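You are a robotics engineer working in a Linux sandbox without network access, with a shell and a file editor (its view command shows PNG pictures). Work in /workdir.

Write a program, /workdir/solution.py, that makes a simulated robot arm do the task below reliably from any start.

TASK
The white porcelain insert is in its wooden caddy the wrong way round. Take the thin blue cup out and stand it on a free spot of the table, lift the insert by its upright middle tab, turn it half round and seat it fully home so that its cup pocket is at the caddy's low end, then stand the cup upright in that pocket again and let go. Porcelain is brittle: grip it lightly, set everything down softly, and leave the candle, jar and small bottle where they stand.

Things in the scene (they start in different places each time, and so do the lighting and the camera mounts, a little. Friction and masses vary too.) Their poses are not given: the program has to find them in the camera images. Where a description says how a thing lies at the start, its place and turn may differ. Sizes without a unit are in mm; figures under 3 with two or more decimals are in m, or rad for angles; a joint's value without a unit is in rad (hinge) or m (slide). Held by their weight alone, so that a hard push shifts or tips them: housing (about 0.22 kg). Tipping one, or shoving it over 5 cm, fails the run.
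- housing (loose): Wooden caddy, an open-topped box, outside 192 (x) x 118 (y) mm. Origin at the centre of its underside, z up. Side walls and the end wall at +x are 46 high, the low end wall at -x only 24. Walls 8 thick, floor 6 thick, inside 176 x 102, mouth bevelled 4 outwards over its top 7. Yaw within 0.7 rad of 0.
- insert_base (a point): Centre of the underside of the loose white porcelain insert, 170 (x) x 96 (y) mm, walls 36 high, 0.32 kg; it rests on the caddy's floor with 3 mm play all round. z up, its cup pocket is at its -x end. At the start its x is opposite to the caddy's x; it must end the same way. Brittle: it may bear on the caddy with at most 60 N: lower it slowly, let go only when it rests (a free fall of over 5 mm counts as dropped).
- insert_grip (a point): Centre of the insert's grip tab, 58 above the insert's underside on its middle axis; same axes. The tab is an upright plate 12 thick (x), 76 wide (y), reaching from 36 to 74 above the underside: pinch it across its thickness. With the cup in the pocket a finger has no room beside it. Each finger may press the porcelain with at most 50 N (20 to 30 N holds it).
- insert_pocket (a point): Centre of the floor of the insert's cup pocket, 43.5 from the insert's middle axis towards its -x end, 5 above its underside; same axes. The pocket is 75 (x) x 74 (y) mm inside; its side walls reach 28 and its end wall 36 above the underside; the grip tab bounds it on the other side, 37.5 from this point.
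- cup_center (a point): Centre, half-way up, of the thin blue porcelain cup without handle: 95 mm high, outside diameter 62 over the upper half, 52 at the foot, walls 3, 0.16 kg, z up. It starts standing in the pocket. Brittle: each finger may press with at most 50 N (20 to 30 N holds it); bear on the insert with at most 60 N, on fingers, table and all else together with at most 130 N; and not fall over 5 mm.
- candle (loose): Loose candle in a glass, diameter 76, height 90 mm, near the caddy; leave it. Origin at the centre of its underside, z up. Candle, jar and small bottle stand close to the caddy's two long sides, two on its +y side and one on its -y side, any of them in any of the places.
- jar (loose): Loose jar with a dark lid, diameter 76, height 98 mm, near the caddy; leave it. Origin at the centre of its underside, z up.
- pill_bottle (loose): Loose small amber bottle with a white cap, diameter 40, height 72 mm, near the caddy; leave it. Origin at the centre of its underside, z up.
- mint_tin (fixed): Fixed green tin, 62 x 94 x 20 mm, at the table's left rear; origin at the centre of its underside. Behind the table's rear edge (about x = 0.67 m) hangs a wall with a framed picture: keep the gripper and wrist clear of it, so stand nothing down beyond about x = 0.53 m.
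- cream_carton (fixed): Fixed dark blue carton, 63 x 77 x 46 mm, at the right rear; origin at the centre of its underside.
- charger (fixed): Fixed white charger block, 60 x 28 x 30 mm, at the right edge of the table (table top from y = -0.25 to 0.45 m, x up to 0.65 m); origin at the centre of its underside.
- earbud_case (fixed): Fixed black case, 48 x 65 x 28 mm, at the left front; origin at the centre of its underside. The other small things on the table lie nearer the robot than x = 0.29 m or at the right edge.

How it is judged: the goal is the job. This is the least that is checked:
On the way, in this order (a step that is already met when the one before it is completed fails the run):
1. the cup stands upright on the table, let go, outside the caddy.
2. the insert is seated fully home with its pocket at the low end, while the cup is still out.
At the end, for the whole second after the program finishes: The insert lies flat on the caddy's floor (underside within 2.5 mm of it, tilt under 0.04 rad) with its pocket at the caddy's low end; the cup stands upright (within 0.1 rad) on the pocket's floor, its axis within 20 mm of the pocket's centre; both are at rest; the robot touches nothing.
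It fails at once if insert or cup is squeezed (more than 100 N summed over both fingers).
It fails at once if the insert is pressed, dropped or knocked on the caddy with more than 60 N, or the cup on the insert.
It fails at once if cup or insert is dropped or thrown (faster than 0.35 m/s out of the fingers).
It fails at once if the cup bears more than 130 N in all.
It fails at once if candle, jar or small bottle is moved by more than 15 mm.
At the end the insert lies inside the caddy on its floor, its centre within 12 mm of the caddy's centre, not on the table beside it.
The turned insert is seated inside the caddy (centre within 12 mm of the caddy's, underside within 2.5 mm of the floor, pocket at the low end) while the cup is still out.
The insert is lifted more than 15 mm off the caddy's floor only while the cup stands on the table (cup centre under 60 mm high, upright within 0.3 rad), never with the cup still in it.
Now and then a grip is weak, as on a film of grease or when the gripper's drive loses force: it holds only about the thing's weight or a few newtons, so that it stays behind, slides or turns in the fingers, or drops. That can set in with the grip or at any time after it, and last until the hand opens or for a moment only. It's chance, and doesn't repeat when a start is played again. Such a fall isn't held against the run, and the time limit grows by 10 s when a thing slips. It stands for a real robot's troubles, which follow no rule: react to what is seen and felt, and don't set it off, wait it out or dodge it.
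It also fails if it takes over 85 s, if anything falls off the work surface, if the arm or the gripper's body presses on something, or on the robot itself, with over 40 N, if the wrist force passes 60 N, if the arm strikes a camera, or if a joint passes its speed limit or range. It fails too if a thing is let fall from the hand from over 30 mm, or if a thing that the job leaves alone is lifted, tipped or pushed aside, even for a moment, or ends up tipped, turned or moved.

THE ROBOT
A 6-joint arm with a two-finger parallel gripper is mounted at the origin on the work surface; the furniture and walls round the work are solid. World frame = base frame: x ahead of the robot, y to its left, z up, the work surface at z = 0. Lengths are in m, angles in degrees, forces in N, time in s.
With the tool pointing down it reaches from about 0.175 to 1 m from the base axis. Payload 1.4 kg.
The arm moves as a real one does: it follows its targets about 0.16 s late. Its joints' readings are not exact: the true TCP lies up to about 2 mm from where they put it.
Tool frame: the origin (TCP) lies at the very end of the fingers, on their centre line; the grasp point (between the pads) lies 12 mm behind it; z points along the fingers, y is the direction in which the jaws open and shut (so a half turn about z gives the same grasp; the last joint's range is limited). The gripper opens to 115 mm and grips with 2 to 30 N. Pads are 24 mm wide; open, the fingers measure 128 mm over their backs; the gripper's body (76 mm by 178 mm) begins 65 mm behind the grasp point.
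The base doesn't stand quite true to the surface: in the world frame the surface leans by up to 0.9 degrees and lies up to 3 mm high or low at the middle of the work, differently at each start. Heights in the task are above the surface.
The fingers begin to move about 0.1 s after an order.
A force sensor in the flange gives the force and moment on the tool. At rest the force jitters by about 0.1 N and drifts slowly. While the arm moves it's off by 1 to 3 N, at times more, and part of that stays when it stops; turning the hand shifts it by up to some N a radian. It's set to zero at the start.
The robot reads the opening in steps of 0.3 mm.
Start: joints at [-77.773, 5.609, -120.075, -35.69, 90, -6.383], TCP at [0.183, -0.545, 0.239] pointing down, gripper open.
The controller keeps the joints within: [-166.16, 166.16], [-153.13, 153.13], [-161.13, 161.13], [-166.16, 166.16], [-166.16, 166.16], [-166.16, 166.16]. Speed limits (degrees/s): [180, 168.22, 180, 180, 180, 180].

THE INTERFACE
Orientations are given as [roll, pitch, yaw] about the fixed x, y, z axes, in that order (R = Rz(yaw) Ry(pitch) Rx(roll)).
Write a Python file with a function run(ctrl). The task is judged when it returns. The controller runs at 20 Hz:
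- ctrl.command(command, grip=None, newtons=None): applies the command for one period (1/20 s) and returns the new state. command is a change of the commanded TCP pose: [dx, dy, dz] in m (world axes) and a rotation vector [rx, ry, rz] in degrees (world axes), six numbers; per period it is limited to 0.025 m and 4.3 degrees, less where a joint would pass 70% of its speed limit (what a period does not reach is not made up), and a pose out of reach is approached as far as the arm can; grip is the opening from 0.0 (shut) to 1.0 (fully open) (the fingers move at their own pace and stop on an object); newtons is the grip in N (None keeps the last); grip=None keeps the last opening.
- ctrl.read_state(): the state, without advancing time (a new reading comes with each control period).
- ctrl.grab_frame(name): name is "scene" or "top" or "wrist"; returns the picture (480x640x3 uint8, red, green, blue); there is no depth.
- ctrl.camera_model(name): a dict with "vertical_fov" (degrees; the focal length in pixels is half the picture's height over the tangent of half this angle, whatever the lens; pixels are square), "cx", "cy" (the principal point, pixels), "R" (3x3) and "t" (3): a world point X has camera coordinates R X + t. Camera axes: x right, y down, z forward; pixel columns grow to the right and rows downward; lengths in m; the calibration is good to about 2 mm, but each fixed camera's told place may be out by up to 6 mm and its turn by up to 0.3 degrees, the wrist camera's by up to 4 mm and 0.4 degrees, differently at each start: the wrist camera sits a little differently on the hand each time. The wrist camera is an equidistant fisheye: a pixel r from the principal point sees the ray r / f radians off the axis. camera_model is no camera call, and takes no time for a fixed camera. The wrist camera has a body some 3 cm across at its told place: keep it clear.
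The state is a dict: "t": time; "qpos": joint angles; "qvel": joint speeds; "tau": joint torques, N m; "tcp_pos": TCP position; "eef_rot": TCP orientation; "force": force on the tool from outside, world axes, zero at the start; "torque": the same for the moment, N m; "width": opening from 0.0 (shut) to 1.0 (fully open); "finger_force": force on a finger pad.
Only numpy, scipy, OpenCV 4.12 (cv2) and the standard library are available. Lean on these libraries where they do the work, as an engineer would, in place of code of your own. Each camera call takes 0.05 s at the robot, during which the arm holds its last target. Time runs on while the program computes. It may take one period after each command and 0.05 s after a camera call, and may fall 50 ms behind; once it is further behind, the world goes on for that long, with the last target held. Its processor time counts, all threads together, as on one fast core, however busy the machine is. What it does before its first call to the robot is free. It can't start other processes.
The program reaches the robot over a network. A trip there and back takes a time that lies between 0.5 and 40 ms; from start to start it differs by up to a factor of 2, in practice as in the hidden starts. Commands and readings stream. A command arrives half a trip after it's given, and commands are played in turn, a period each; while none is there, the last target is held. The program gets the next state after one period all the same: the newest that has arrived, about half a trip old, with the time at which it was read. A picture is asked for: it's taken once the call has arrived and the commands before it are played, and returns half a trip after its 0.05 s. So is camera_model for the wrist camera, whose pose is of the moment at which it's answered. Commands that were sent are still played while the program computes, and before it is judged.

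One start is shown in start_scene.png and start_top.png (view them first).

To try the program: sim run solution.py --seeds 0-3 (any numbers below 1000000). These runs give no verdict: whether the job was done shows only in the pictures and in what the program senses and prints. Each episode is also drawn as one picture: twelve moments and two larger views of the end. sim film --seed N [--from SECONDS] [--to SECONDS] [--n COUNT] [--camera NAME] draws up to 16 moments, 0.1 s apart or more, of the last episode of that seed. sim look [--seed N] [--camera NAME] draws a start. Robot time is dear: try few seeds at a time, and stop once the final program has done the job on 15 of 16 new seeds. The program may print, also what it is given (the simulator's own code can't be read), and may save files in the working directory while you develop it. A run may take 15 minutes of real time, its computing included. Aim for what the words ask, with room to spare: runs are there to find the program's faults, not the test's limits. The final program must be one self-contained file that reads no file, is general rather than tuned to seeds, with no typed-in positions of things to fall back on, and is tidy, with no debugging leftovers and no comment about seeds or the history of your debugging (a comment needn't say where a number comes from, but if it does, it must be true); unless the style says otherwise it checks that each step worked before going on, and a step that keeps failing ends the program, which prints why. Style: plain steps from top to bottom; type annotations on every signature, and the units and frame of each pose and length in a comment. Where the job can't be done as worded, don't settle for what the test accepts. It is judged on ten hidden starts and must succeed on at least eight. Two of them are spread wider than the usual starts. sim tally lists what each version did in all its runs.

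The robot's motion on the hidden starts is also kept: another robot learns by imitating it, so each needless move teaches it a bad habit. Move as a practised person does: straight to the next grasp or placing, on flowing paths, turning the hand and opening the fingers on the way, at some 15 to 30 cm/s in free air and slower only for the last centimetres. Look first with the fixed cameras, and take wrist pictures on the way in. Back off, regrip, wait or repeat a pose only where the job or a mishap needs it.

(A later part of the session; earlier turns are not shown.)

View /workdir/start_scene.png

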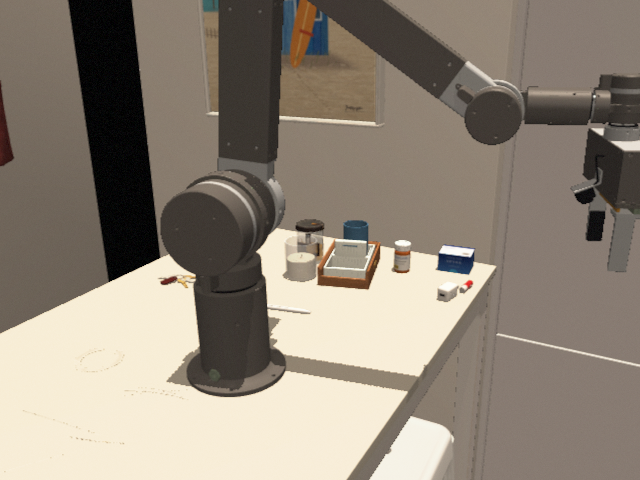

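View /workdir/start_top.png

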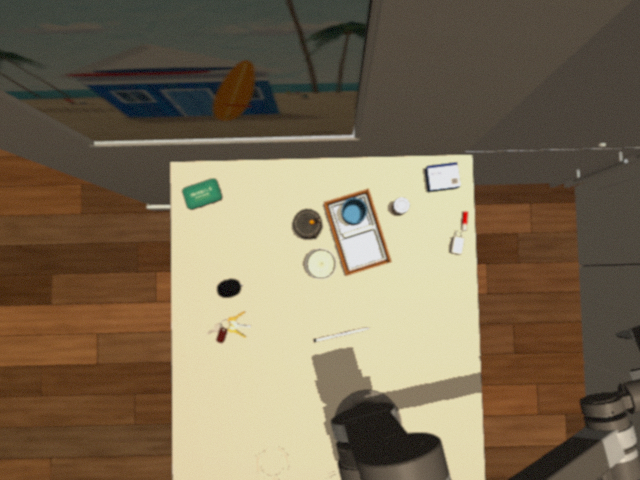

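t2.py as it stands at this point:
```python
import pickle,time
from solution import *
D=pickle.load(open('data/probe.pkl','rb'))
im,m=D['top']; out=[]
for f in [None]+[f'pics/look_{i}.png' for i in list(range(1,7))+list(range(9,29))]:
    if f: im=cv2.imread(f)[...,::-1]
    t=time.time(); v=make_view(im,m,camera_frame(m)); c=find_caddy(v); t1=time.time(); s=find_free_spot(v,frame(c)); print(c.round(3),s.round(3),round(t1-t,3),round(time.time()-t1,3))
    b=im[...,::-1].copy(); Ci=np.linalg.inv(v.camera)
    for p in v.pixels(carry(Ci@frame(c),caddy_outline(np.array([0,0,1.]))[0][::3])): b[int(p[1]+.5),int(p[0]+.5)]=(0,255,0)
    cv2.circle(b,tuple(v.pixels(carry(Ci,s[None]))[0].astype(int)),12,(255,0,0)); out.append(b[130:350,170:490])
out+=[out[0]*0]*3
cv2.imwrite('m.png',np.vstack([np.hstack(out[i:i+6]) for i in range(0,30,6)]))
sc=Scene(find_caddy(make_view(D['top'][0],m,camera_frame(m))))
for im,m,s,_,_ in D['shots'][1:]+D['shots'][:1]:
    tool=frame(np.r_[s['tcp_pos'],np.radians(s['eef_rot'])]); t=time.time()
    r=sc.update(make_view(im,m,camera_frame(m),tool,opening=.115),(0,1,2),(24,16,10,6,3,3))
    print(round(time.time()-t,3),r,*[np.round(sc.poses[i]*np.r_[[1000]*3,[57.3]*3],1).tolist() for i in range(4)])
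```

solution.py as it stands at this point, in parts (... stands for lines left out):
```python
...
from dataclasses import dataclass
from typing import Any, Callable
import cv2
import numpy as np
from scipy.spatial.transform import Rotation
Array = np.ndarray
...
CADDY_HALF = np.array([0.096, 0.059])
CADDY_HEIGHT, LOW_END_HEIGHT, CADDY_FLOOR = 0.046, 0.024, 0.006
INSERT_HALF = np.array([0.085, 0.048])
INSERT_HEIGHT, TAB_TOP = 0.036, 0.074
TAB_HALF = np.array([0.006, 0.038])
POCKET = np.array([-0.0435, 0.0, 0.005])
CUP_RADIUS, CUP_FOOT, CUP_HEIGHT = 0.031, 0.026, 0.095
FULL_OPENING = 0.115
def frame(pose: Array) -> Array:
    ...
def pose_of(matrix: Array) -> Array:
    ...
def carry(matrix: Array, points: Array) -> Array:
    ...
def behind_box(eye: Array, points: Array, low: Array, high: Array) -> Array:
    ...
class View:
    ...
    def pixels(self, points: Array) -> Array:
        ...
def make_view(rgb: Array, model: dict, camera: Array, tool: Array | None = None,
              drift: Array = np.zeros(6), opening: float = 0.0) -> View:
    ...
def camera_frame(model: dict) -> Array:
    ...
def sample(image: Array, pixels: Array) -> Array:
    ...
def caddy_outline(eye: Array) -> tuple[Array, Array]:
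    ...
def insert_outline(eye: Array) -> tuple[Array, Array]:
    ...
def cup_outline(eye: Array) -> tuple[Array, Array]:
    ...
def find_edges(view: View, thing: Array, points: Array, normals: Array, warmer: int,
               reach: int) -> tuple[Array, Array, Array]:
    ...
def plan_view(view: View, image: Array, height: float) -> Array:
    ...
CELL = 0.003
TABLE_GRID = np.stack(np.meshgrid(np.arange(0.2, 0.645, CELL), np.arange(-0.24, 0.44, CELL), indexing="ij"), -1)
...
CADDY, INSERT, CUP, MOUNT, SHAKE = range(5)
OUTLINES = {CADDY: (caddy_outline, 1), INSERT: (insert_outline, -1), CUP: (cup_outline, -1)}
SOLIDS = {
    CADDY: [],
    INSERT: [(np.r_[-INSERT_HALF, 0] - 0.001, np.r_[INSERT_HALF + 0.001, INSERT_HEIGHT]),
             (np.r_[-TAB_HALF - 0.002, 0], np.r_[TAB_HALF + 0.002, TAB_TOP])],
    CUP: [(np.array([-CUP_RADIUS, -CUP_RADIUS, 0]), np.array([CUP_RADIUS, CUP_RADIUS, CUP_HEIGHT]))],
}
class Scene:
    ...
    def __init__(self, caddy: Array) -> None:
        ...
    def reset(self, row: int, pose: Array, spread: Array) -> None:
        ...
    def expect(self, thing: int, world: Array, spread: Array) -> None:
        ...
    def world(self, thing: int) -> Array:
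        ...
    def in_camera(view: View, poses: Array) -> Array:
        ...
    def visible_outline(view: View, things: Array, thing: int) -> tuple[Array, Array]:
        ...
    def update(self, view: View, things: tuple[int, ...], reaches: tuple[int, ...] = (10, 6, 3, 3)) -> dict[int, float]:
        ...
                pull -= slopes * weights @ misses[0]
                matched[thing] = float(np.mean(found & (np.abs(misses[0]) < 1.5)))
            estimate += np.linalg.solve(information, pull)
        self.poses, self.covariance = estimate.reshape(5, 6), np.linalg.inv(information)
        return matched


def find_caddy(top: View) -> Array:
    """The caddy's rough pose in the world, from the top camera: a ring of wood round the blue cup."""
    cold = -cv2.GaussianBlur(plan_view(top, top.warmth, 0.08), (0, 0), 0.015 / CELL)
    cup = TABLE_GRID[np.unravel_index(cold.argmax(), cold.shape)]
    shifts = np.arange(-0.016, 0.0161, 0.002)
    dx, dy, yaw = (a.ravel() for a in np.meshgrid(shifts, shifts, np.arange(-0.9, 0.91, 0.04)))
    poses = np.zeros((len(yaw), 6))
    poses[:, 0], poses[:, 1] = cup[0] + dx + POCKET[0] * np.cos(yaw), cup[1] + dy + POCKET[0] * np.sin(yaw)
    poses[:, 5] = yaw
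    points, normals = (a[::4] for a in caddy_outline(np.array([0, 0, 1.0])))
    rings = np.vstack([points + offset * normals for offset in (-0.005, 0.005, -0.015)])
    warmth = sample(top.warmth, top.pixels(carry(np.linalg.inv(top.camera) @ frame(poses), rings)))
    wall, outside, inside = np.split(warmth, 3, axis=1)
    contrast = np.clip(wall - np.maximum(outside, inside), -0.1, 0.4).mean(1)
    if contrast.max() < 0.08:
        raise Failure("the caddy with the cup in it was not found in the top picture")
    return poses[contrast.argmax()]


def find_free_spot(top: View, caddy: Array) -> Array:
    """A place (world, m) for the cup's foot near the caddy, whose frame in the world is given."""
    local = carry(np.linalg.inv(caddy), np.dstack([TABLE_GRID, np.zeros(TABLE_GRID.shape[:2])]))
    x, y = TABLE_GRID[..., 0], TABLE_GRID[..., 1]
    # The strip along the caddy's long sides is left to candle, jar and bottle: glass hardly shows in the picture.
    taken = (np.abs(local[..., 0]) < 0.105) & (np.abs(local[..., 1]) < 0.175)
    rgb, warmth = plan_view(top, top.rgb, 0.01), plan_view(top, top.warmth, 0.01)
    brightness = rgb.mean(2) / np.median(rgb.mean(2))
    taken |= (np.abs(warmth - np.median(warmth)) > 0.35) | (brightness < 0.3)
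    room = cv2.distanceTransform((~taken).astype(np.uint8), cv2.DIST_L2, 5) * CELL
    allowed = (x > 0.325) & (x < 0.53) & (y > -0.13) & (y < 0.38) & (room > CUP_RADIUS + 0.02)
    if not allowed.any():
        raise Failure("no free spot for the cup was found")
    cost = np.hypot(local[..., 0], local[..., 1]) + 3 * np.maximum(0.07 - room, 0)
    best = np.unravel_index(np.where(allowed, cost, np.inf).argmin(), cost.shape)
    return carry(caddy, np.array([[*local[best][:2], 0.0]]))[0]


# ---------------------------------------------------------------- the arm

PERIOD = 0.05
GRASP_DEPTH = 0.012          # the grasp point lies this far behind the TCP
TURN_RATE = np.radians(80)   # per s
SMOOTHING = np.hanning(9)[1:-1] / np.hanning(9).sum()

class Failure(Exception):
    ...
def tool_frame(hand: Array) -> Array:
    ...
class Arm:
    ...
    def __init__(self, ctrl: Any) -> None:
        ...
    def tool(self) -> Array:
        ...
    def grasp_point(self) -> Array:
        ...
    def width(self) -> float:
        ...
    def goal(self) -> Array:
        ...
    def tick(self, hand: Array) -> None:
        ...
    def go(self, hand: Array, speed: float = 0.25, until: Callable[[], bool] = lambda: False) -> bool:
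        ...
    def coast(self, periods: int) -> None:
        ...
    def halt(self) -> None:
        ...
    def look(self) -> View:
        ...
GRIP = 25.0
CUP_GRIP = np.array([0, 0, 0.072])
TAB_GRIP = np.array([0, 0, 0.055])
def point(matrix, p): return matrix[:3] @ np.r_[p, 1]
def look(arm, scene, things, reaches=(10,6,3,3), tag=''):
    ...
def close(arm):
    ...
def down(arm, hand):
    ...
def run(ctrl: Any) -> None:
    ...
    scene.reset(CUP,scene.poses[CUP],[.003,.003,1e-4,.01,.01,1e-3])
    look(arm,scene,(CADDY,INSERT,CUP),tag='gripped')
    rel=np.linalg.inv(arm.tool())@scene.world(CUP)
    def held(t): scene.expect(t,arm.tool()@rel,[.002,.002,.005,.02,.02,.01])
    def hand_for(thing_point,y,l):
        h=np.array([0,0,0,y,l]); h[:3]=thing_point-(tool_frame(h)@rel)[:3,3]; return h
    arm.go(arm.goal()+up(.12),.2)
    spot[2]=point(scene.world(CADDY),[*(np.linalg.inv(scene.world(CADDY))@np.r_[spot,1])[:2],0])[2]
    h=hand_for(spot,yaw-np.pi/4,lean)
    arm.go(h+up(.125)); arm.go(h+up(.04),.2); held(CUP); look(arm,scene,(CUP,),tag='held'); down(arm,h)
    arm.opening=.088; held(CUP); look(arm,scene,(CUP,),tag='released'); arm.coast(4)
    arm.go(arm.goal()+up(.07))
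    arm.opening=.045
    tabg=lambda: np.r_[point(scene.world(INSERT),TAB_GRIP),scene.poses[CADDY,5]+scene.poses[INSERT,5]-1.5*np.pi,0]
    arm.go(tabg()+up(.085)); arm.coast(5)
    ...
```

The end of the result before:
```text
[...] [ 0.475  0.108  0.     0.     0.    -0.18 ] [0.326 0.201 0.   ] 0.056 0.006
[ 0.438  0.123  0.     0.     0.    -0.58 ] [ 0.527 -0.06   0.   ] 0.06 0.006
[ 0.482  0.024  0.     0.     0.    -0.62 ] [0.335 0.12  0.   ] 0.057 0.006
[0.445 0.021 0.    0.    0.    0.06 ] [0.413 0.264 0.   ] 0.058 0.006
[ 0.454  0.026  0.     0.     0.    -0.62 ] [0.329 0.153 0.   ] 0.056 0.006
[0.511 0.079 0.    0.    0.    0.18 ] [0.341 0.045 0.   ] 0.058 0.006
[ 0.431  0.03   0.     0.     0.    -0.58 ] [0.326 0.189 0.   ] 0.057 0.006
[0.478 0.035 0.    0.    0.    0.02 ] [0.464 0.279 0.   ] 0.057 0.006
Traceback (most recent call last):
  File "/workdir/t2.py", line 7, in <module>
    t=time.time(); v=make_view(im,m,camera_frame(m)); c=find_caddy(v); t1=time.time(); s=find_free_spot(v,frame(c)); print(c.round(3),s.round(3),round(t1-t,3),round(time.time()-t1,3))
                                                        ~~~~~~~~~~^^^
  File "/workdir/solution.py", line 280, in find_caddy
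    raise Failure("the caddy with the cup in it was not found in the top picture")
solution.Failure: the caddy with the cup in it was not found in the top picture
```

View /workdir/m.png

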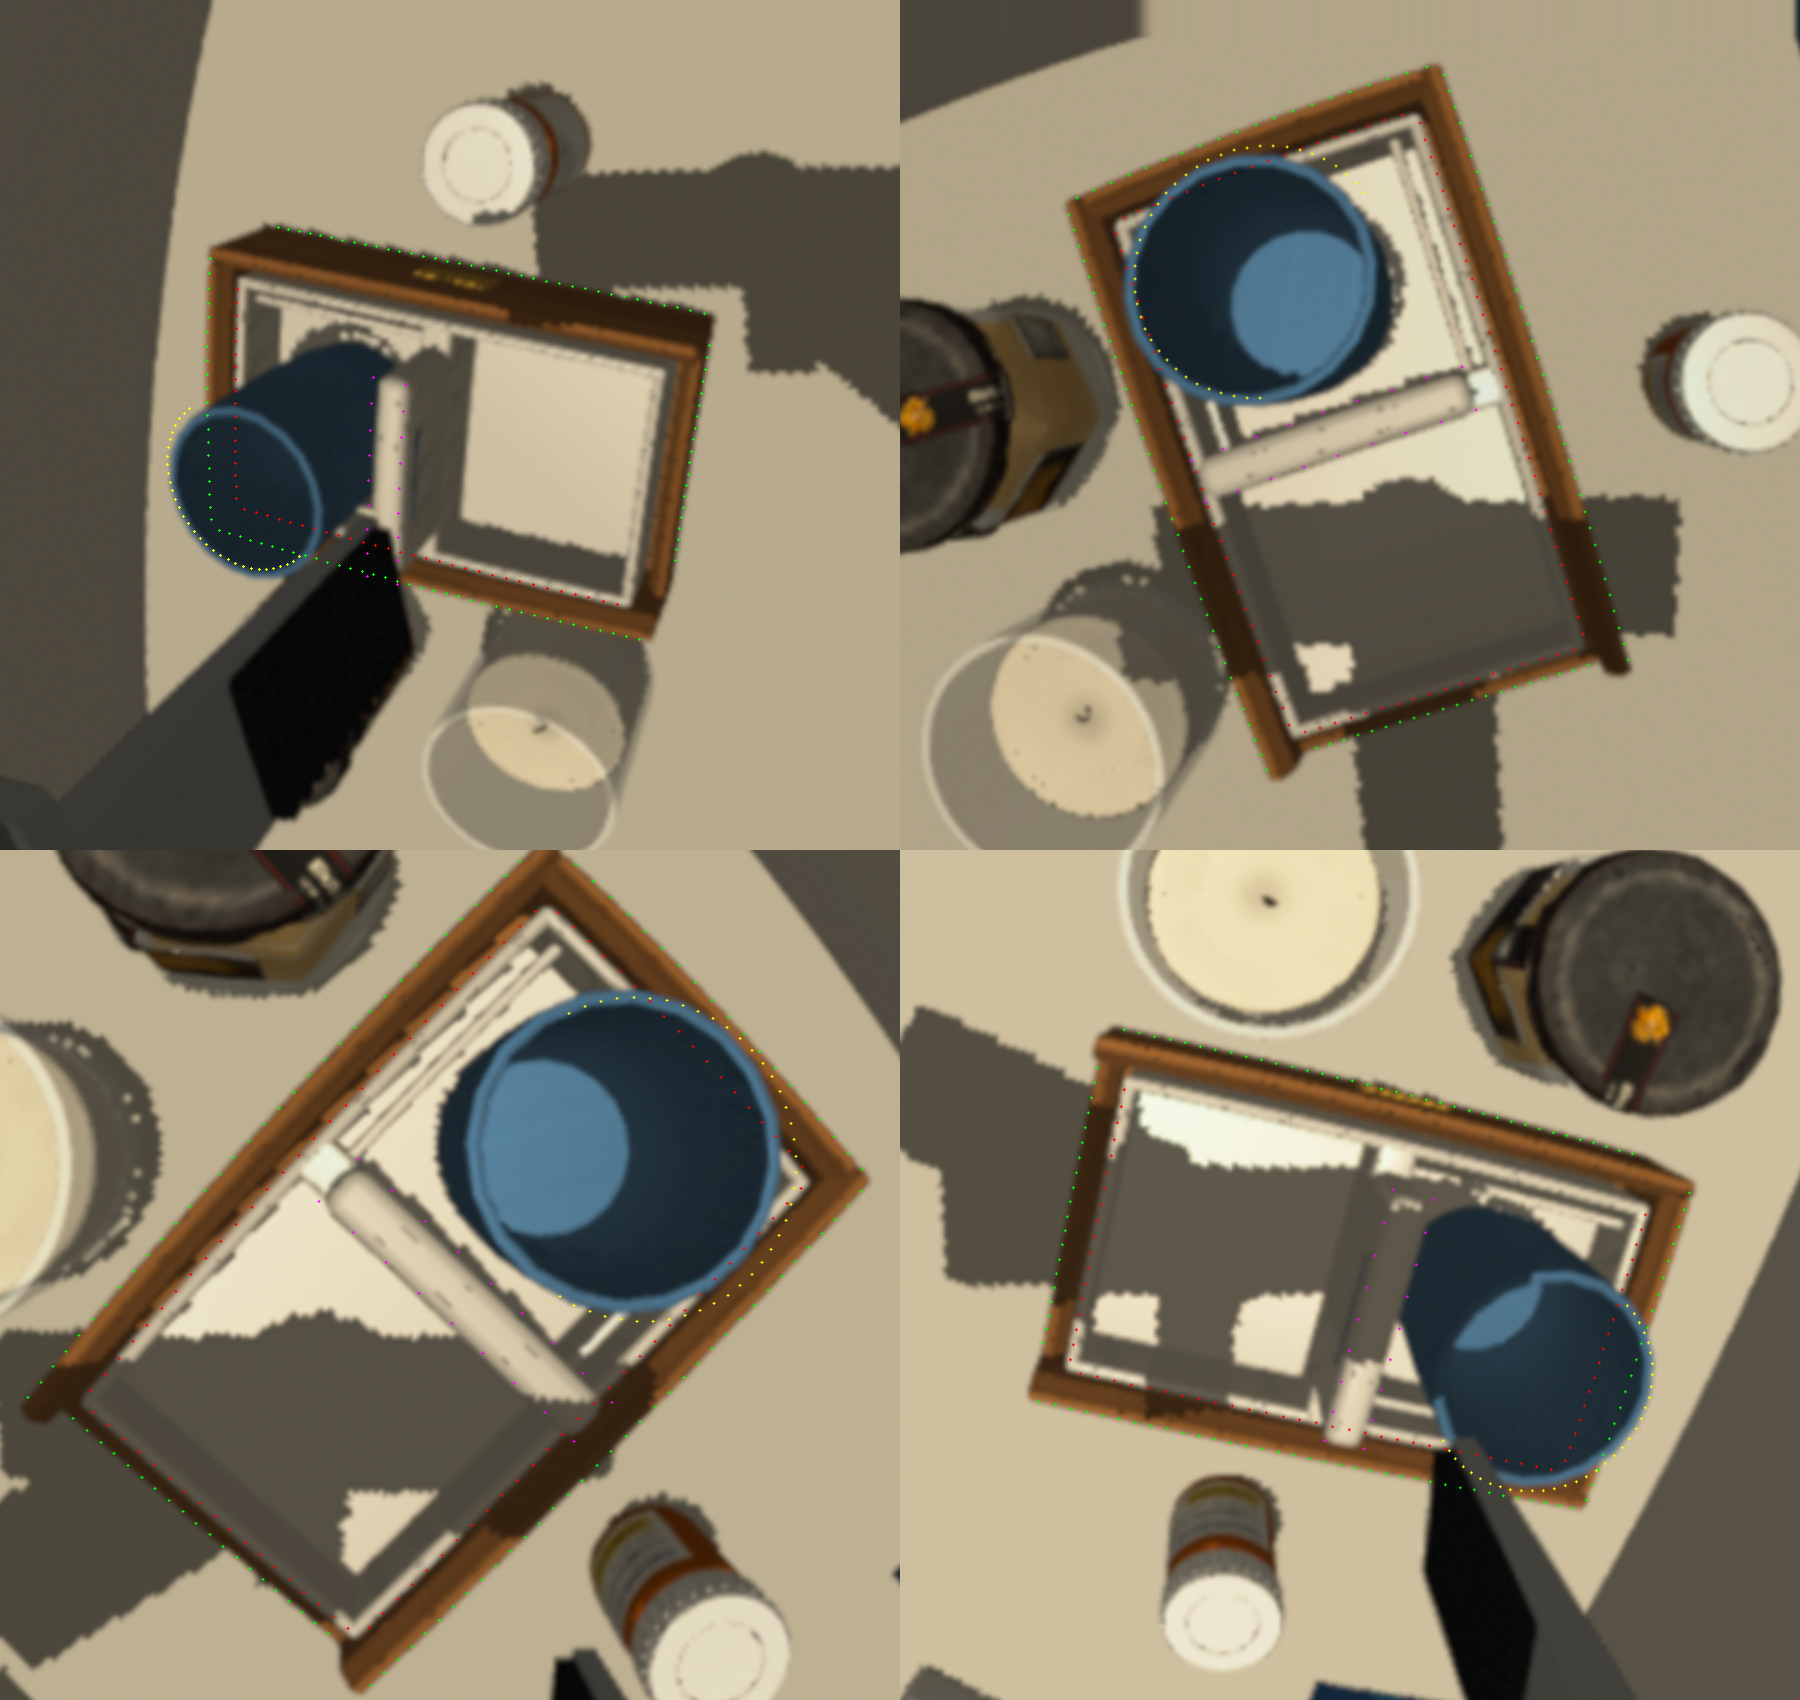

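```bash
cd /workdir; cat > t3.py <<'E'
import pickle,time
from solution import *
D=pickle.load(open('data/probe.pkl','rb'))
im,m=D['top']; out=[]
for i in (28,26,23,20,16,9):
    im=cv2.imread(f'pics/look_{i}.png')[...,::-1]
    v=make_view(im,m,camera_frame(m)); w=v.warmth[130:350,170:490]
    a=im[130:350,170:490,::-1]; b=cv2.cvtColor(np.clip((w-np.median(w))*160+128,0,255).astype(np.uint8),cv2.COLOR_GRAY2BGR)
    out.append(cv2.resize(np.vstack([a,b]),None,fx=1.8,fy=1.8))
cv2.imwrite('m.png',np.vstack([np.hstack(out[:3]),np.hstack(out[3:])]))
E
python3 t3.py
```

View /workdir/m.png

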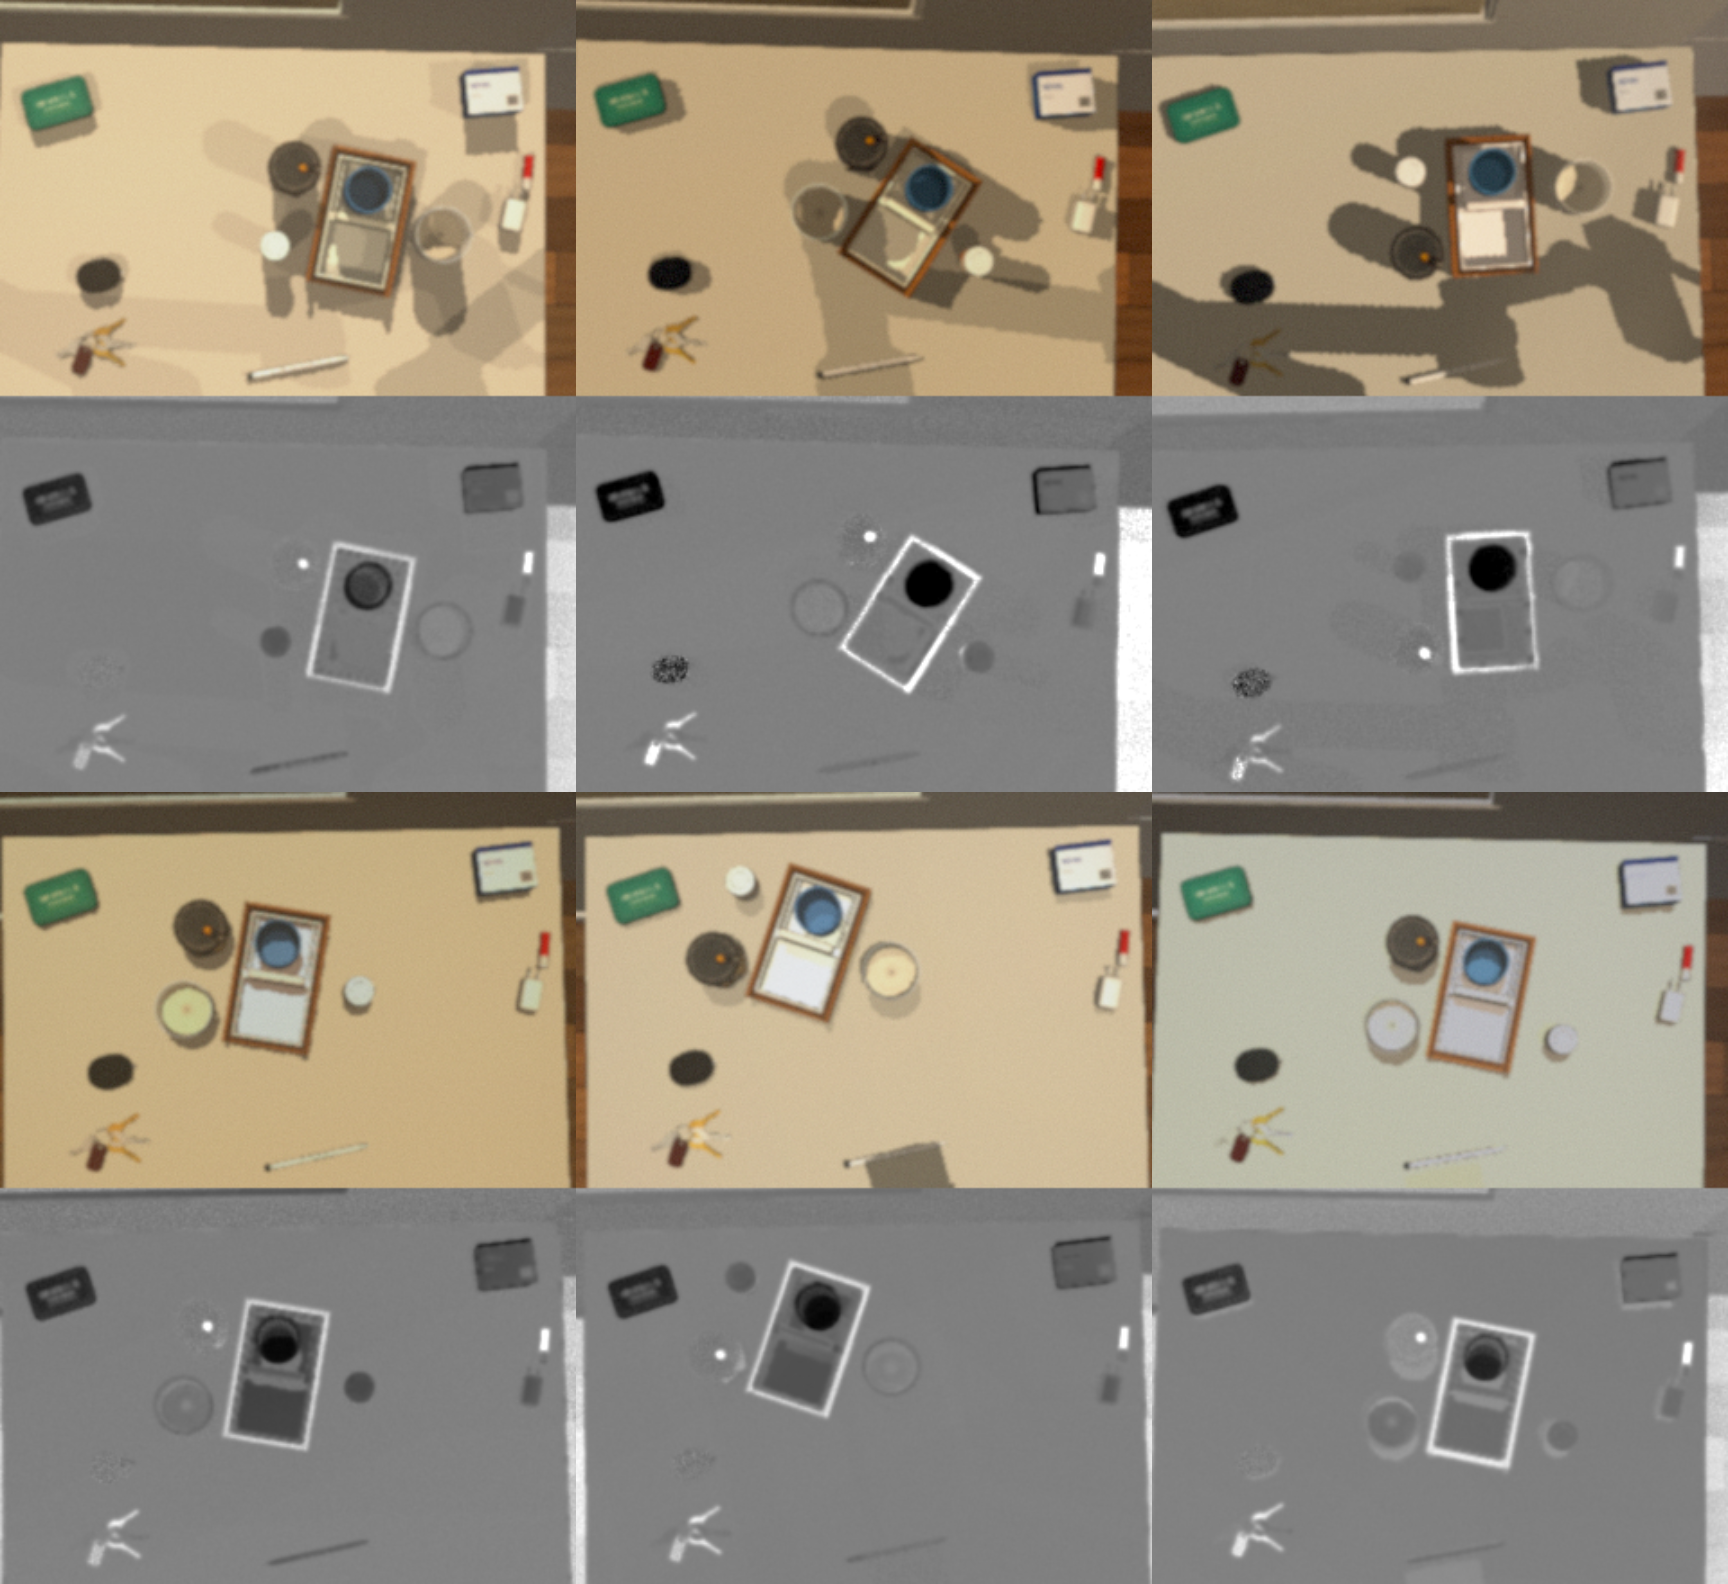

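```bash
cd /workdir; python3 - <<'E'
s=open('solution.py').read()
a=s.index("def find_caddy"); b=s.index("# ---------------------------------------------------------------- the arm")
s=s[:a]+'''def find_caddy(top: View) -> Array:
    """The caddy's rough pose in the world, from its ring of wood in the top picture."""
    warmth = plan_view(top, top.warmth, CADDY_HEIGHT - 0.005)
    wood = np.clip(warmth - np.median(warmth), 0.0, 0.6)
    half = 42  # cells
    wood = cv2.copyMakeBorder(wood, half, half, half, half, cv2.BORDER_CONSTANT, value=0)
    x, y = np.mgrid[-half:half + 1, -half:half + 1] * CELL
    best, pose = 0.0, np.zeros(6)
    for yaw in np.arange(-0.95, 0.96, 0.05):
        outside = np.maximum(np.abs(x * np.cos(yaw) + y * np.sin(yaw)) - CADDY_HALF[0],
                             np.abs(y * np.cos(yaw) - x * np.sin(yaw)) - CADDY_HALF[1])
        ring = np.exp(-((outside + 0.005) / 0.005) ** 2).astype(np.float32)
        _, score, _, (column, row) = cv2.minMaxLoc(cv2.matchTemplate(wood, ring, cv2.TM_CCORR_NORMED))
        if score > best:
            best, pose = score, np.r_[TABLE_GRID[row, column], 0, 0, 0, yaw]
    if best < 0.45:
        raise Failure("the caddy was not found in the top picture")
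    return pose


def find_free_spot(top: View, caddy: Array) -> Array:
    """A free place on the table near the caddy (caddy frame, m), given the caddy's frame in the world."""
    x, y = TABLE_GRID[..., 0], TABLE_GRID[..., 1]
    local = carry(np.linalg.inv(caddy), np.dstack([x, y, 0 * x]))
    # The strips along the caddy's long sides are left to candle, jar and bottle: glass hardly shows in the picture.
    beside = (np.abs(local[..., 0]) < 0.105) & (np.abs(local[..., 1]) < 0.175)
    brightness, warmth = plan_view(top, top.rgb, 0.01).mean(2), plan_view(top, top.warmth, 0.01)
    clutter = (np.abs(warmth - np.median(warmth)) > 0.3) | (brightness < 0.38 * np.median(brightness))
    room, clear = (cv2.distanceTransform((~taken).astype(np.uint8), cv2.DIST_L2, 5) * CELL
                   for taken in (beside, beside | clutter))
    allowed = (x > 0.325) & (x < 0.53) & (y > -0.13) & (y < 0.38) & (room > CUP_RADIUS + 0.02)
    if not allowed.any():
        raise Failure("no free spot for the cup was found")
    cost = np.hypot(local[..., 0], local[..., 1]) + 3 * np.maximum(0.07 - clear, 0) + 30 * np.maximum(0.05 - clear, 0)
    return local[np.unravel_index(np.where(allowed, cost, np.inf).argmin(), cost.shape)] * [1, 1, 0]


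'''+s[b:]
s=s.replace("    spot[2]=point(scene.world(CADDY),[*(np.linalg.inv(scene.world(CADDY))@np.r_[spot,1])[:2],0])[2]\n","    spot=point(scene.world(CADDY),spot)\n")
open('solution.py','w').write(s)
E
sed -i 's/s=find_free_spot(v,frame(c));/s=point(frame(c),find_free_spot(v,frame(c)));/' t2.py
sed 's/    if best < 0.45:/    print(round(best,2),end=" ")\n    if best < 0.45:/' solution.py > sol_dbg.py; sed 's/from solution/from sol_dbg/' t2.py > t2d.py; python3 t2d.py
```

View /workdir/m.png

```text
0.93 [ 0.524 -0.003  0.     0.     0.     0.1  ] [ 0.35  -0.012  0.   ] 0.037 0.006
0.9 [ 0.449 -0.063  0.     0.     0.    -0.7  ] [0.326 0.063 0.   ] 0.034 0.005
0.85 [0.506 0.135 0.    0.    0.    0.65 ] [0.368 0.027 0.   ] 0.033 0.005
0.91 [ 0.482  0.09   0.     0.     0.    -0.55 ] [0.335 0.186 0.   ] 0.032 0.005
0.93 [ 0.524 -0.003  0.     0.     0.     0.1  ] [ 0.35  -0.012  0.   ] 0.034 0.006
0.86 [ 0.443  0.015  0.     0.     0.    -0.55 ] [0.326 0.159 0.   ] 0.032 0.005
0.88 [ 0.422  0.072  0.     0.     0.    -0.3  ] [0.482 0.309 0.   ] 0.033 0.005
0.93 [ 0.449  0.036  0.     0.     0.    -0.2  ] [0.491 0.276 0.   ] 0.031 0.005
0.86 [ 0.506  0.15   0.     0.     0.    -0.4  ] [0.344 0.216 0.   ] 0.033 0.006
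0.86 [0.497 0.135 0.    0.    0.    0.4  ] [0.335 0.069 0.   ] 0.032 0.007
0.87 [0.524 0.021 0.    0.    0.    0.35 ] [ 0.359 -0.036  0.   ] 0.032 0.005
0.9 [ 0.467  0.093  0.     0.     0.    -0.45 ] [0.326 0.204 0.   ] 0.033 0.005
0.87 [ 0.437  0.114  0.     0.     0.    -0.7  ] [0.326 0.246 0.   ] 0.032 0.005
0.91 [ 0.431  0.063  0.     0.     0.    -0.5  ] [0.326 0.237 0.   ] 0.034 0.005
0.85 [ 0.524  0.168  0.     0.     0.    -0.35 ] [0.359 0.225 0.   ] 0.033 0.005
0.89 [0.398 0.129 0.    0.    0.    0.5  ] [0.527 0.258 0.   ] 0.036 0.005
0.86 [ 0.431  0.183  0.     0.     0.    -0.65 ] [0.527 0.021 0.   ] 0.032 0.005
0.9 [ 0.533  0.072  0.     0.     0.    -0.2  ] [0.362 0.102 0.   ] 0.033 0.005
0.79 [ 0.476  0.108  0.     0.     0.    -0.2  ] [0.326 0.225 0.   ] 0.032 0.005
0.93 [ 0.437  0.12   0.     0.     0.    -0.6  ] [ 0.527 -0.057  0.   ] 0.032 0.005
0.93 [ 0.479  0.027  0.     0.     0.    -0.6  ] [0.341 0.135 0.   ] 0.034 0.005
0.89 [0.446 0.021 0.    0.    0.    0.05 ] [0.416 0.264 0.   ] 0.031 0.005
0.92 [ 0.455  0.027  0.     0.     0.    -0.6  ] [0.326 0.147 0.   ] 0.033 0.005
0.9 [0.509 0.078 0.    0.    0.    0.2  ] [0.338 0.048 0.   ] 0.036 0.005
0.93 [ 0.431  0.03   0.     0.     0.    -0.6  ] [0.326 0.186 0.   ] 0.032 0.005
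0.84 [0.479 0.036 0.    0.    0.    0.   ] [0.479 0.282 0.   ] 0.032 0.005
0.88 [ 0.425 -0.009  0.     0.     0.    -0.2  ] [0.467 0.231 0.   ] 0.037 0.005
0.93 0.015 {0: 1.0, 1: 1.0, 2: 0.95} [525.3, 1.4, -1.5, 0.1, -0.3, 6.2] [-1.2, -0.2, 6.0, -0.0, -0.0, 179.5] [41.7, 3.4, 11.0, -0.0, -0.0, 0.0] [0.3, 0.2, -0.6, -0.1, 0.1, 0.0]
0.015 {0: 1.0, 1: 0.9710144927536232, 2: 1.0} [526.7, 2.5, -1.5, 0.1, -0.5, 6.1] [-0.9, -0.2, 6.0, -0.0, -0.0, 179.6] [41.9, 3.3, 11.0, -0.0, -0.0, 0.0] [-0.9, -1.3, -1.1, -0.2, 0.0, 0.0]
0.012 {0: 1.0, 1: 0.926829268292683, 2: 1.0} [527.1, 2.2, -1.6, 0.0, -0.7, 6.1] [-1.0, -0.2, 6.0, -0.0, -0.0, 179.6] [42.1, 3.2, 11.0, -0.0, 0.0, 0.0] [-0.8, -1.0, -1.1, -0.1, 0.1, 0.1]
0.011 {0: 1.0, 1: 1.0, 2: 1.0} [527.5, 2.4, -1.6, 0.0, -0.7, 6.2] [-1.0, -0.2, 6.0, -0.0, 0.0, 179.6] [42.0, 3.2, 11.0, -0.0, 0.0, 0.0] [-1.0, -1.1, -1.1, -0.0, 0.1, 0.0]
```

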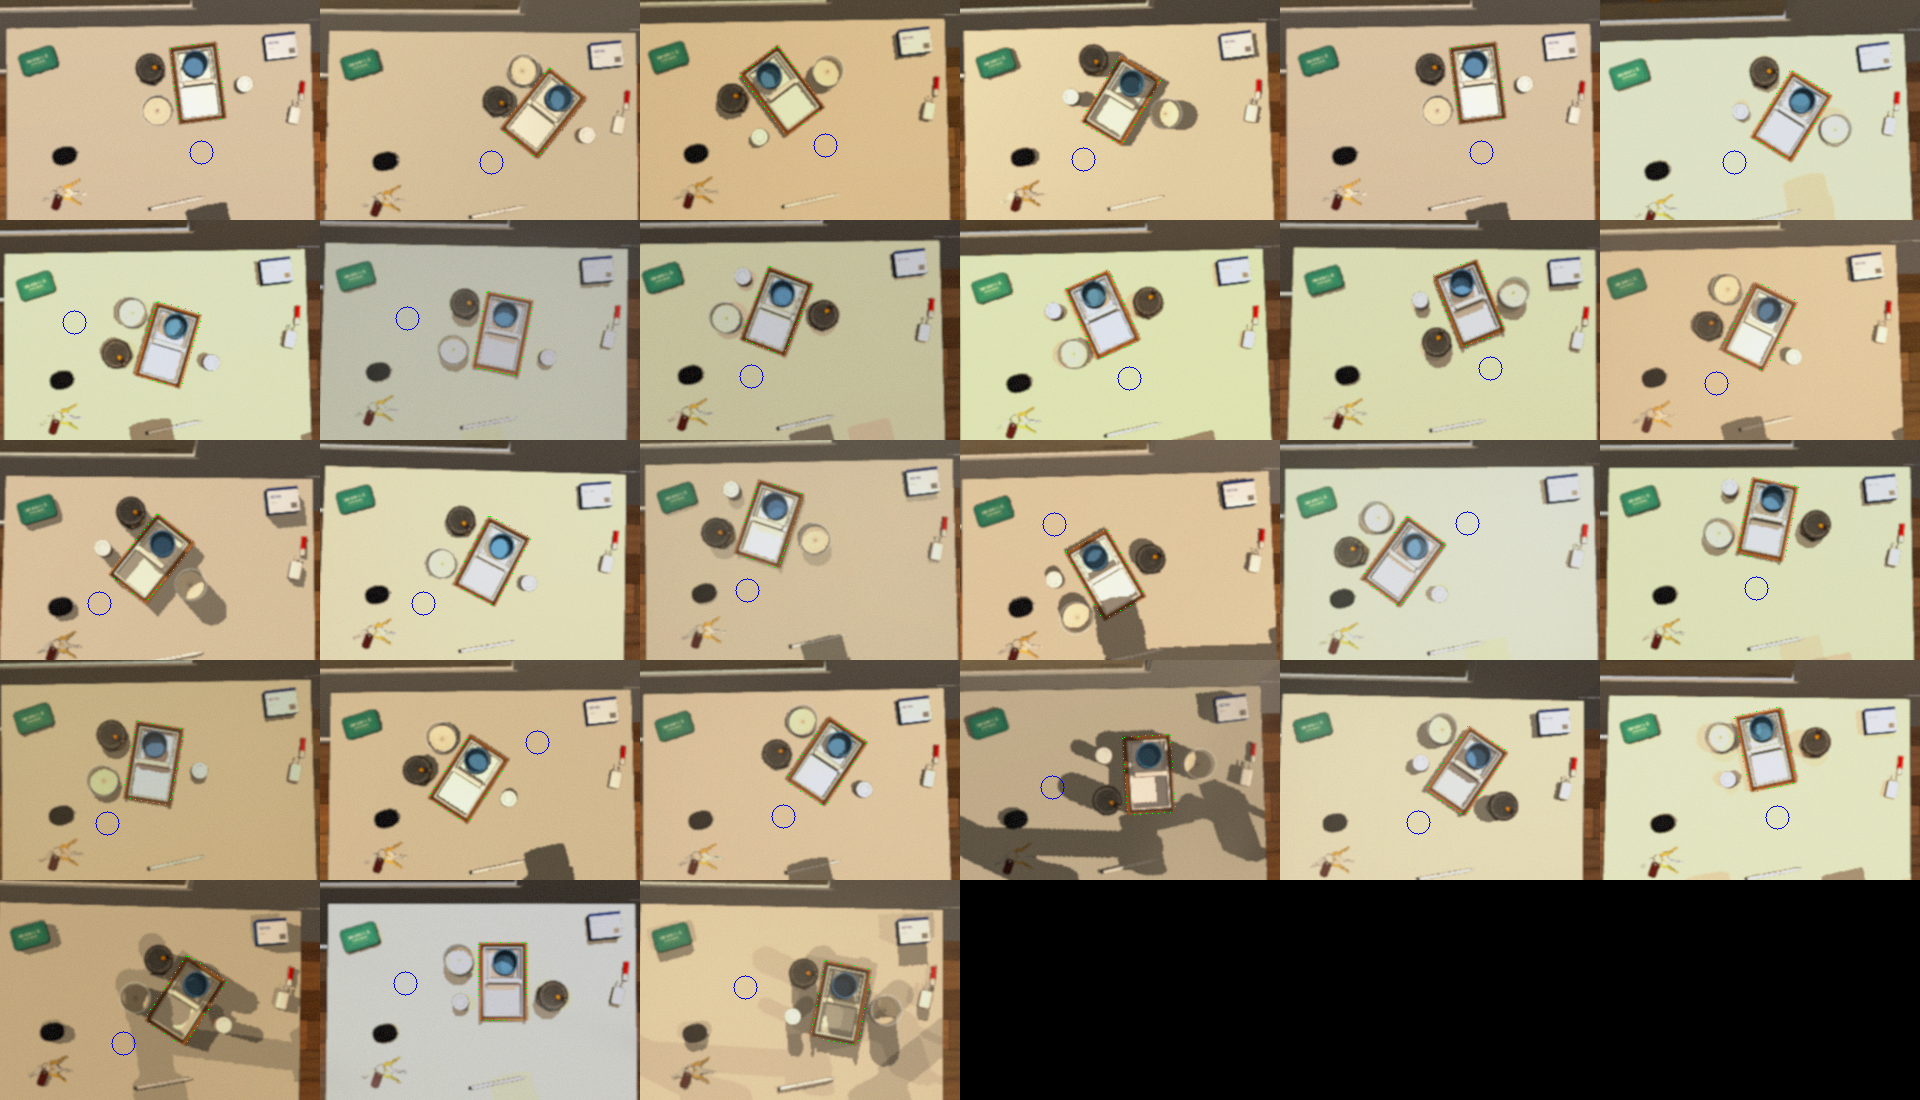

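```bash
cd /workdir; cat solution.py wrap.txt > dev.py; sim run dev.py --seeds 3
```

```text
seed 3: ran (25.17 s, 0.07 s of it while the program computed)
  peaks (forces smoothed over 0.04 s; joint_speed as a share of its limit): {'wrist_N': 8.06, 'joint_speed': 0.51}
  printed:
    [ 0.524 -0.003  0.     0.     0.     0.1  ]
    [-0.17402923  0.00841598  0.        ]
    2.77 hover {0: 1.0, 1: 1.0, 2: 1.0} [524.7, 1.8, -1.4, 0.0, -0.2, 6.3] [-0.9, -0.2, 6.0, -0.0, 0.0, 179.6] [41.3, 3.2, 11.0, -0.0, -0.0, 0.0] [0.3, 0.1, -0.6, -0.1, 0.0, 0.0]
    4.23 gripped {0: 1.0, 1: 1.0, 2: 0.25} [524.6, 1.7, -1.1, -0.0, -0.3, 6.2] [-0.9, -0.2, 6.0, -0.0, 0.0, 179.6] [40.1, 4.0, 11.0, -0.0, -0.1, 0.0] [0.2, 0.1, -0.5, -0.1, -0.0, 0.0]
    6.24 held {2: 1.0} [523.0, 0.6, -1.3, 0.0, -0.4, 6.4] [-0.9, -0.2, 6.0, -0.0, 0.0, 179.6] [-167.5, 5.3, 104.8, 0.5, -2.1, -44.4] [0.7, 1.6, -0.5, -0.1, 0.1, -0.1]
    down False [ 3.83756769 -0.42380669 -0.7536147 ]
    7.66 released {2: 1.0} [521.9, 0.5, -1.3, -0.1, -0.5, 6.5] [-0.9, -0.2, 6.0, -0.0, 0.0, 179.6] [-169.1, 6.7, -2.9, 0.0, -0.8, -45.2] [0.4, 2.5, -0.5, -0.2, 0.1, -0.2]
    9.17 hover {0: 1.0, 1: 0.91} [525.8, 2.5, -0.6, 0.0, -0.7, 6.6] [-1.0, -0.2, 6.0, -0.0, 0.0, 179.6] [-168.7, 4.6, -3.4, -0.1, -1.0, -45.2] [-1.2, -0.7, -1.6, -0.0, 0.1, -0.2]
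    10.53 gripped {0: 0.93, 1: 1.0} [526.1, 2.4, -0.7, 0.1, -0.8, 6.6] [2.3, -0.2, 6.1, -0.0, 0.0, 180.0] [-168.8, 4.3, -3.4, -0.1, -1.1, -45.2] [-1.1, -0.9, -1.7, 0.0, 0.1, -0.3]
    14.19 held {0: 0.95} [526.3, 2.6, -1.2, 0.1, -0.9, 6.6] [5.4, -0.9, 101.5, -0.3, 1.2, -0.3] [-168.8, 4.4, -3.3, -0.1, -1.1, -45.2] [-1.2, -0.9, -1.1, 0.0, 0.1, -0.3]
    down True [ 4.02040373 -0.44300089  1.46787707]
    16.20 released {0: 0.72, 1: 0.9} [526.8, 2.8, -2.2, -0.2, -1.2, 6.7] [4.6, -1.1, 6.3, -0.2, 1.4, 0.1] [-168.6, 4.8, -2.7, -0.3, -0.9, -45.2] [-2.1, -0.9, -0.5, 0.1, 0.1, -0.4]
    18.22 hover {2: 1.0} [526.8, 2.8, -2.4, -0.0, -1.2, 6.7] [4.5, -1.1, 6.2, -0.3, 1.4, 0.1] [-171.2, 4.3, -2.4, 0.2, -0.4, -45.2] [-2.3, -1.0, -0.4, 0.1, 0.2, -0.4]
    19.52 gripped {2: 1.0} [526.8, 2.8, -2.4, -0.0, -1.1, 6.7] [4.5, -1.1, 6.2, -0.3, 1.4, 0.1] [-171.4, 4.6, -2.3, 0.2, -0.4, -45.2] [-2.3, -1.0, -0.4, 0.1, 0.2, -0.4]
    21.19 held {0: 0.76, 1: 1.0, 2: 1.0} [526.8, 2.8, -2.5, -0.1, -1.2, 6.6] [4.7, -1.7, 7.0, -0.2, 0.4, 0.1] [-35.3, -3.8, 115.7, 0.3, -0.5, -45.2] [-2.3, -1.1, -0.4, 0.0, 0.2, -0.3]
    down False [ 3.78029632 -0.49507093 -0.4375937 ]
    22.75 released {0: 0.7, 1: 0.97, 2: 0.0} [526.9, 2.8, -2.7, -0.1, -1.1, 6.6] [4.6, -1.8, 6.9, -0.2, 0.4, 0.1] [-35.6, -2.2, 10.0, 0.2, -0.3, -45.1] [-2.2, -1.2, -0.0, 0.0, 0.2, -0.3]
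    23.81 end {0: 0.72, 1: 1.0, 2: 1.0} [527.0, 2.9, -3.0, -0.1, -1.1, 6.5] [4.5, -1.7, 6.8, -0.0, 0.3, 0.1] [-35.4, -2.6, 9.7, 0.4, 0.1, -45.1] [-2.3, -1.2, 0.1, 0.0, 0.3, -0.2]
    log data/r92146.pkl
seed 3 drawn, picture: /workdir/pics/film_2_3.png
1 run
```

View /workdir/pics/film_2_3.png

```bash
cd /workdir; cat > show.py <<'E'
import pickle,sys
from solution import *
ev,U=pickle.load(open(sys.argv[1],'rb')); out=[]
for vd,a,k,b,post,r,n in U:
    v=View(**vd); v.warmth=np.zeros((480,640)); im=np.ascontiguousarray((255*(v.rgb[...,::-1]/255.)**.75).astype(np.uint8))
    fr=Scene.in_camera(v,post.ravel()[None])[0]
    for t in range(3):
        try:
            p,_=Scene.visible_outline(v,fr,t)
            for q in v.pixels(carry(fr[t],p)): cv2.circle(im,tuple(np.round(q*8).astype(int)),8,[(0,255,0),(0,0,255),(0,255,255)][t],-1,cv2.LINE_AA,3)
        except Exception as e: print(e)
    cv2.putText(im,'%.1f %s'%(ev[n-1][2]['t'],{k:round(x,2) for k,x in r.items()}),(5,470),0,.6,(255,255,255),1); out.append(im)
if len(sys.argv)>2: out=[out[i] for i in eval(sys.argv[2])]
while len(out)%3: out.append(out[0]*0)
cv2.imwrite('m.png',np.vstack([np.hstack(out[i:i+3]) for i in range(0,len(out),3)]))
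E
cat > tr.py <<'E'
import pickle,sys,numpy as np
np.set_printoptions(suppress=True,linewidth=200)
ev,U=pickle.load(open(sys.argv[1],'rb')); a,b=float(sys.argv[2]),float(sys.argv[3]); st=int(sys.argv[4]) if len(sys.argv)>4 else 1
p=None
for i,(k,c,s) in enumerate(ev):
    if k in('cmd','state'):
        if p is None: p=s['tcp_pos'].copy()
        if k=='cmd': p=p+c[0][:3]
        if a<=s['t']<=b and (i%st==0 or k=='state'): print(k[0],'%.3f'%s['t'],(s['tcp_pos']*1000).round(1),((p-s['tcp_pos'])*1000).round(1),s['eef_rot'].round(1),'F',s['force'].round(1),s['torque'].round(2),'w %.1f ff %.1f'%(s['width']*115,s['finger_force']))
E
python3 show.py data/r92146.pkl; python3 tr.py data/r92146.pkl 0 0.4;python3 tr.py data/r92146.pkl 2.4 8.2; python3 tr.py data/r92146.pkl 9.9 11.2;  python3 tr.py data/r92146.pkl 14 16.6
```

View /workdir/m.png

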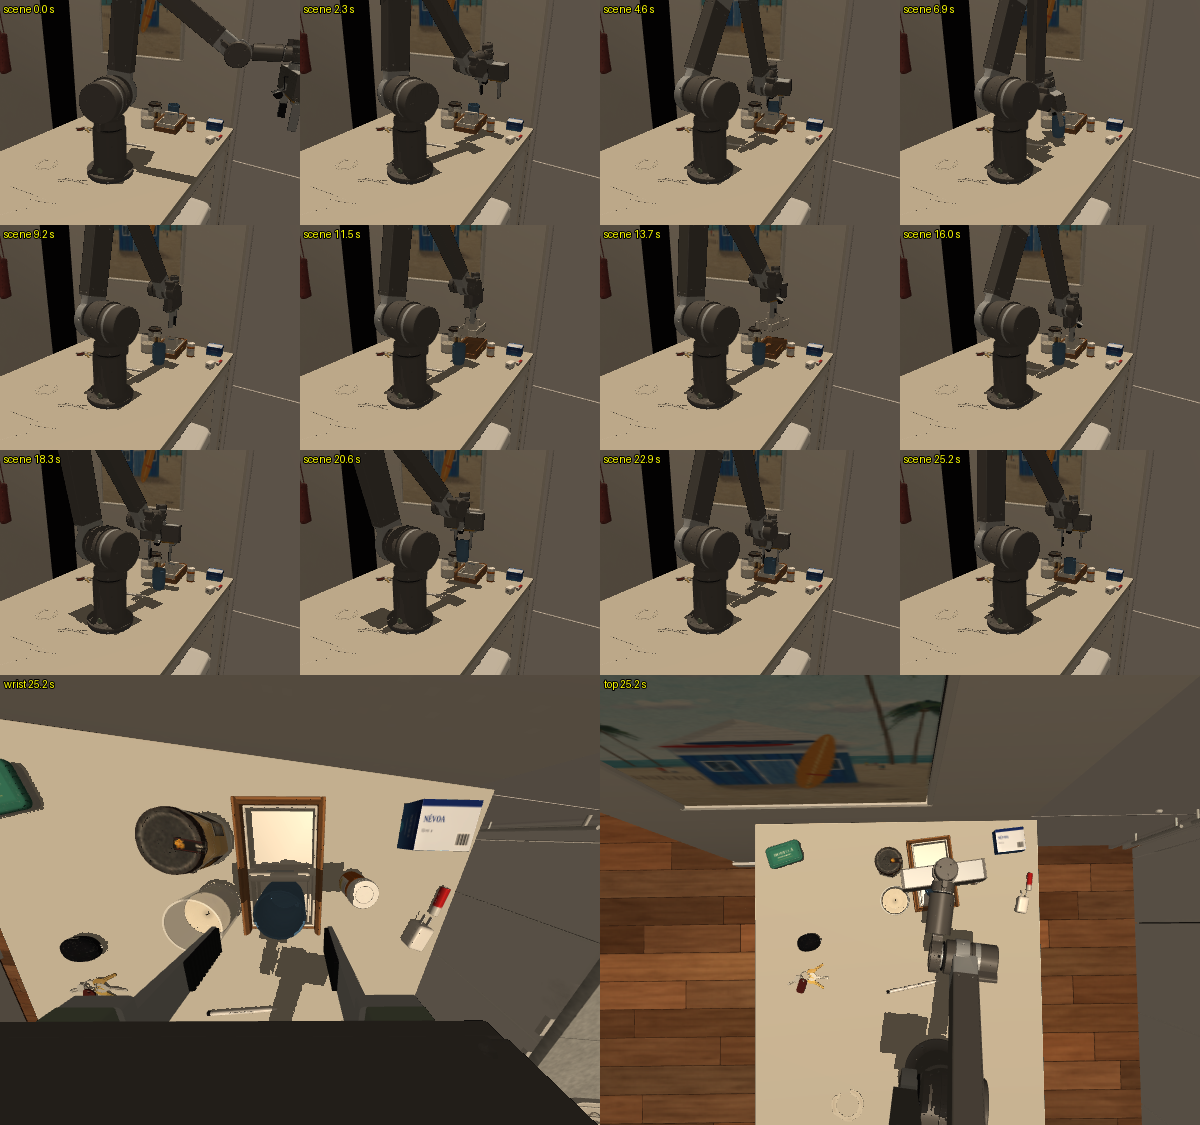

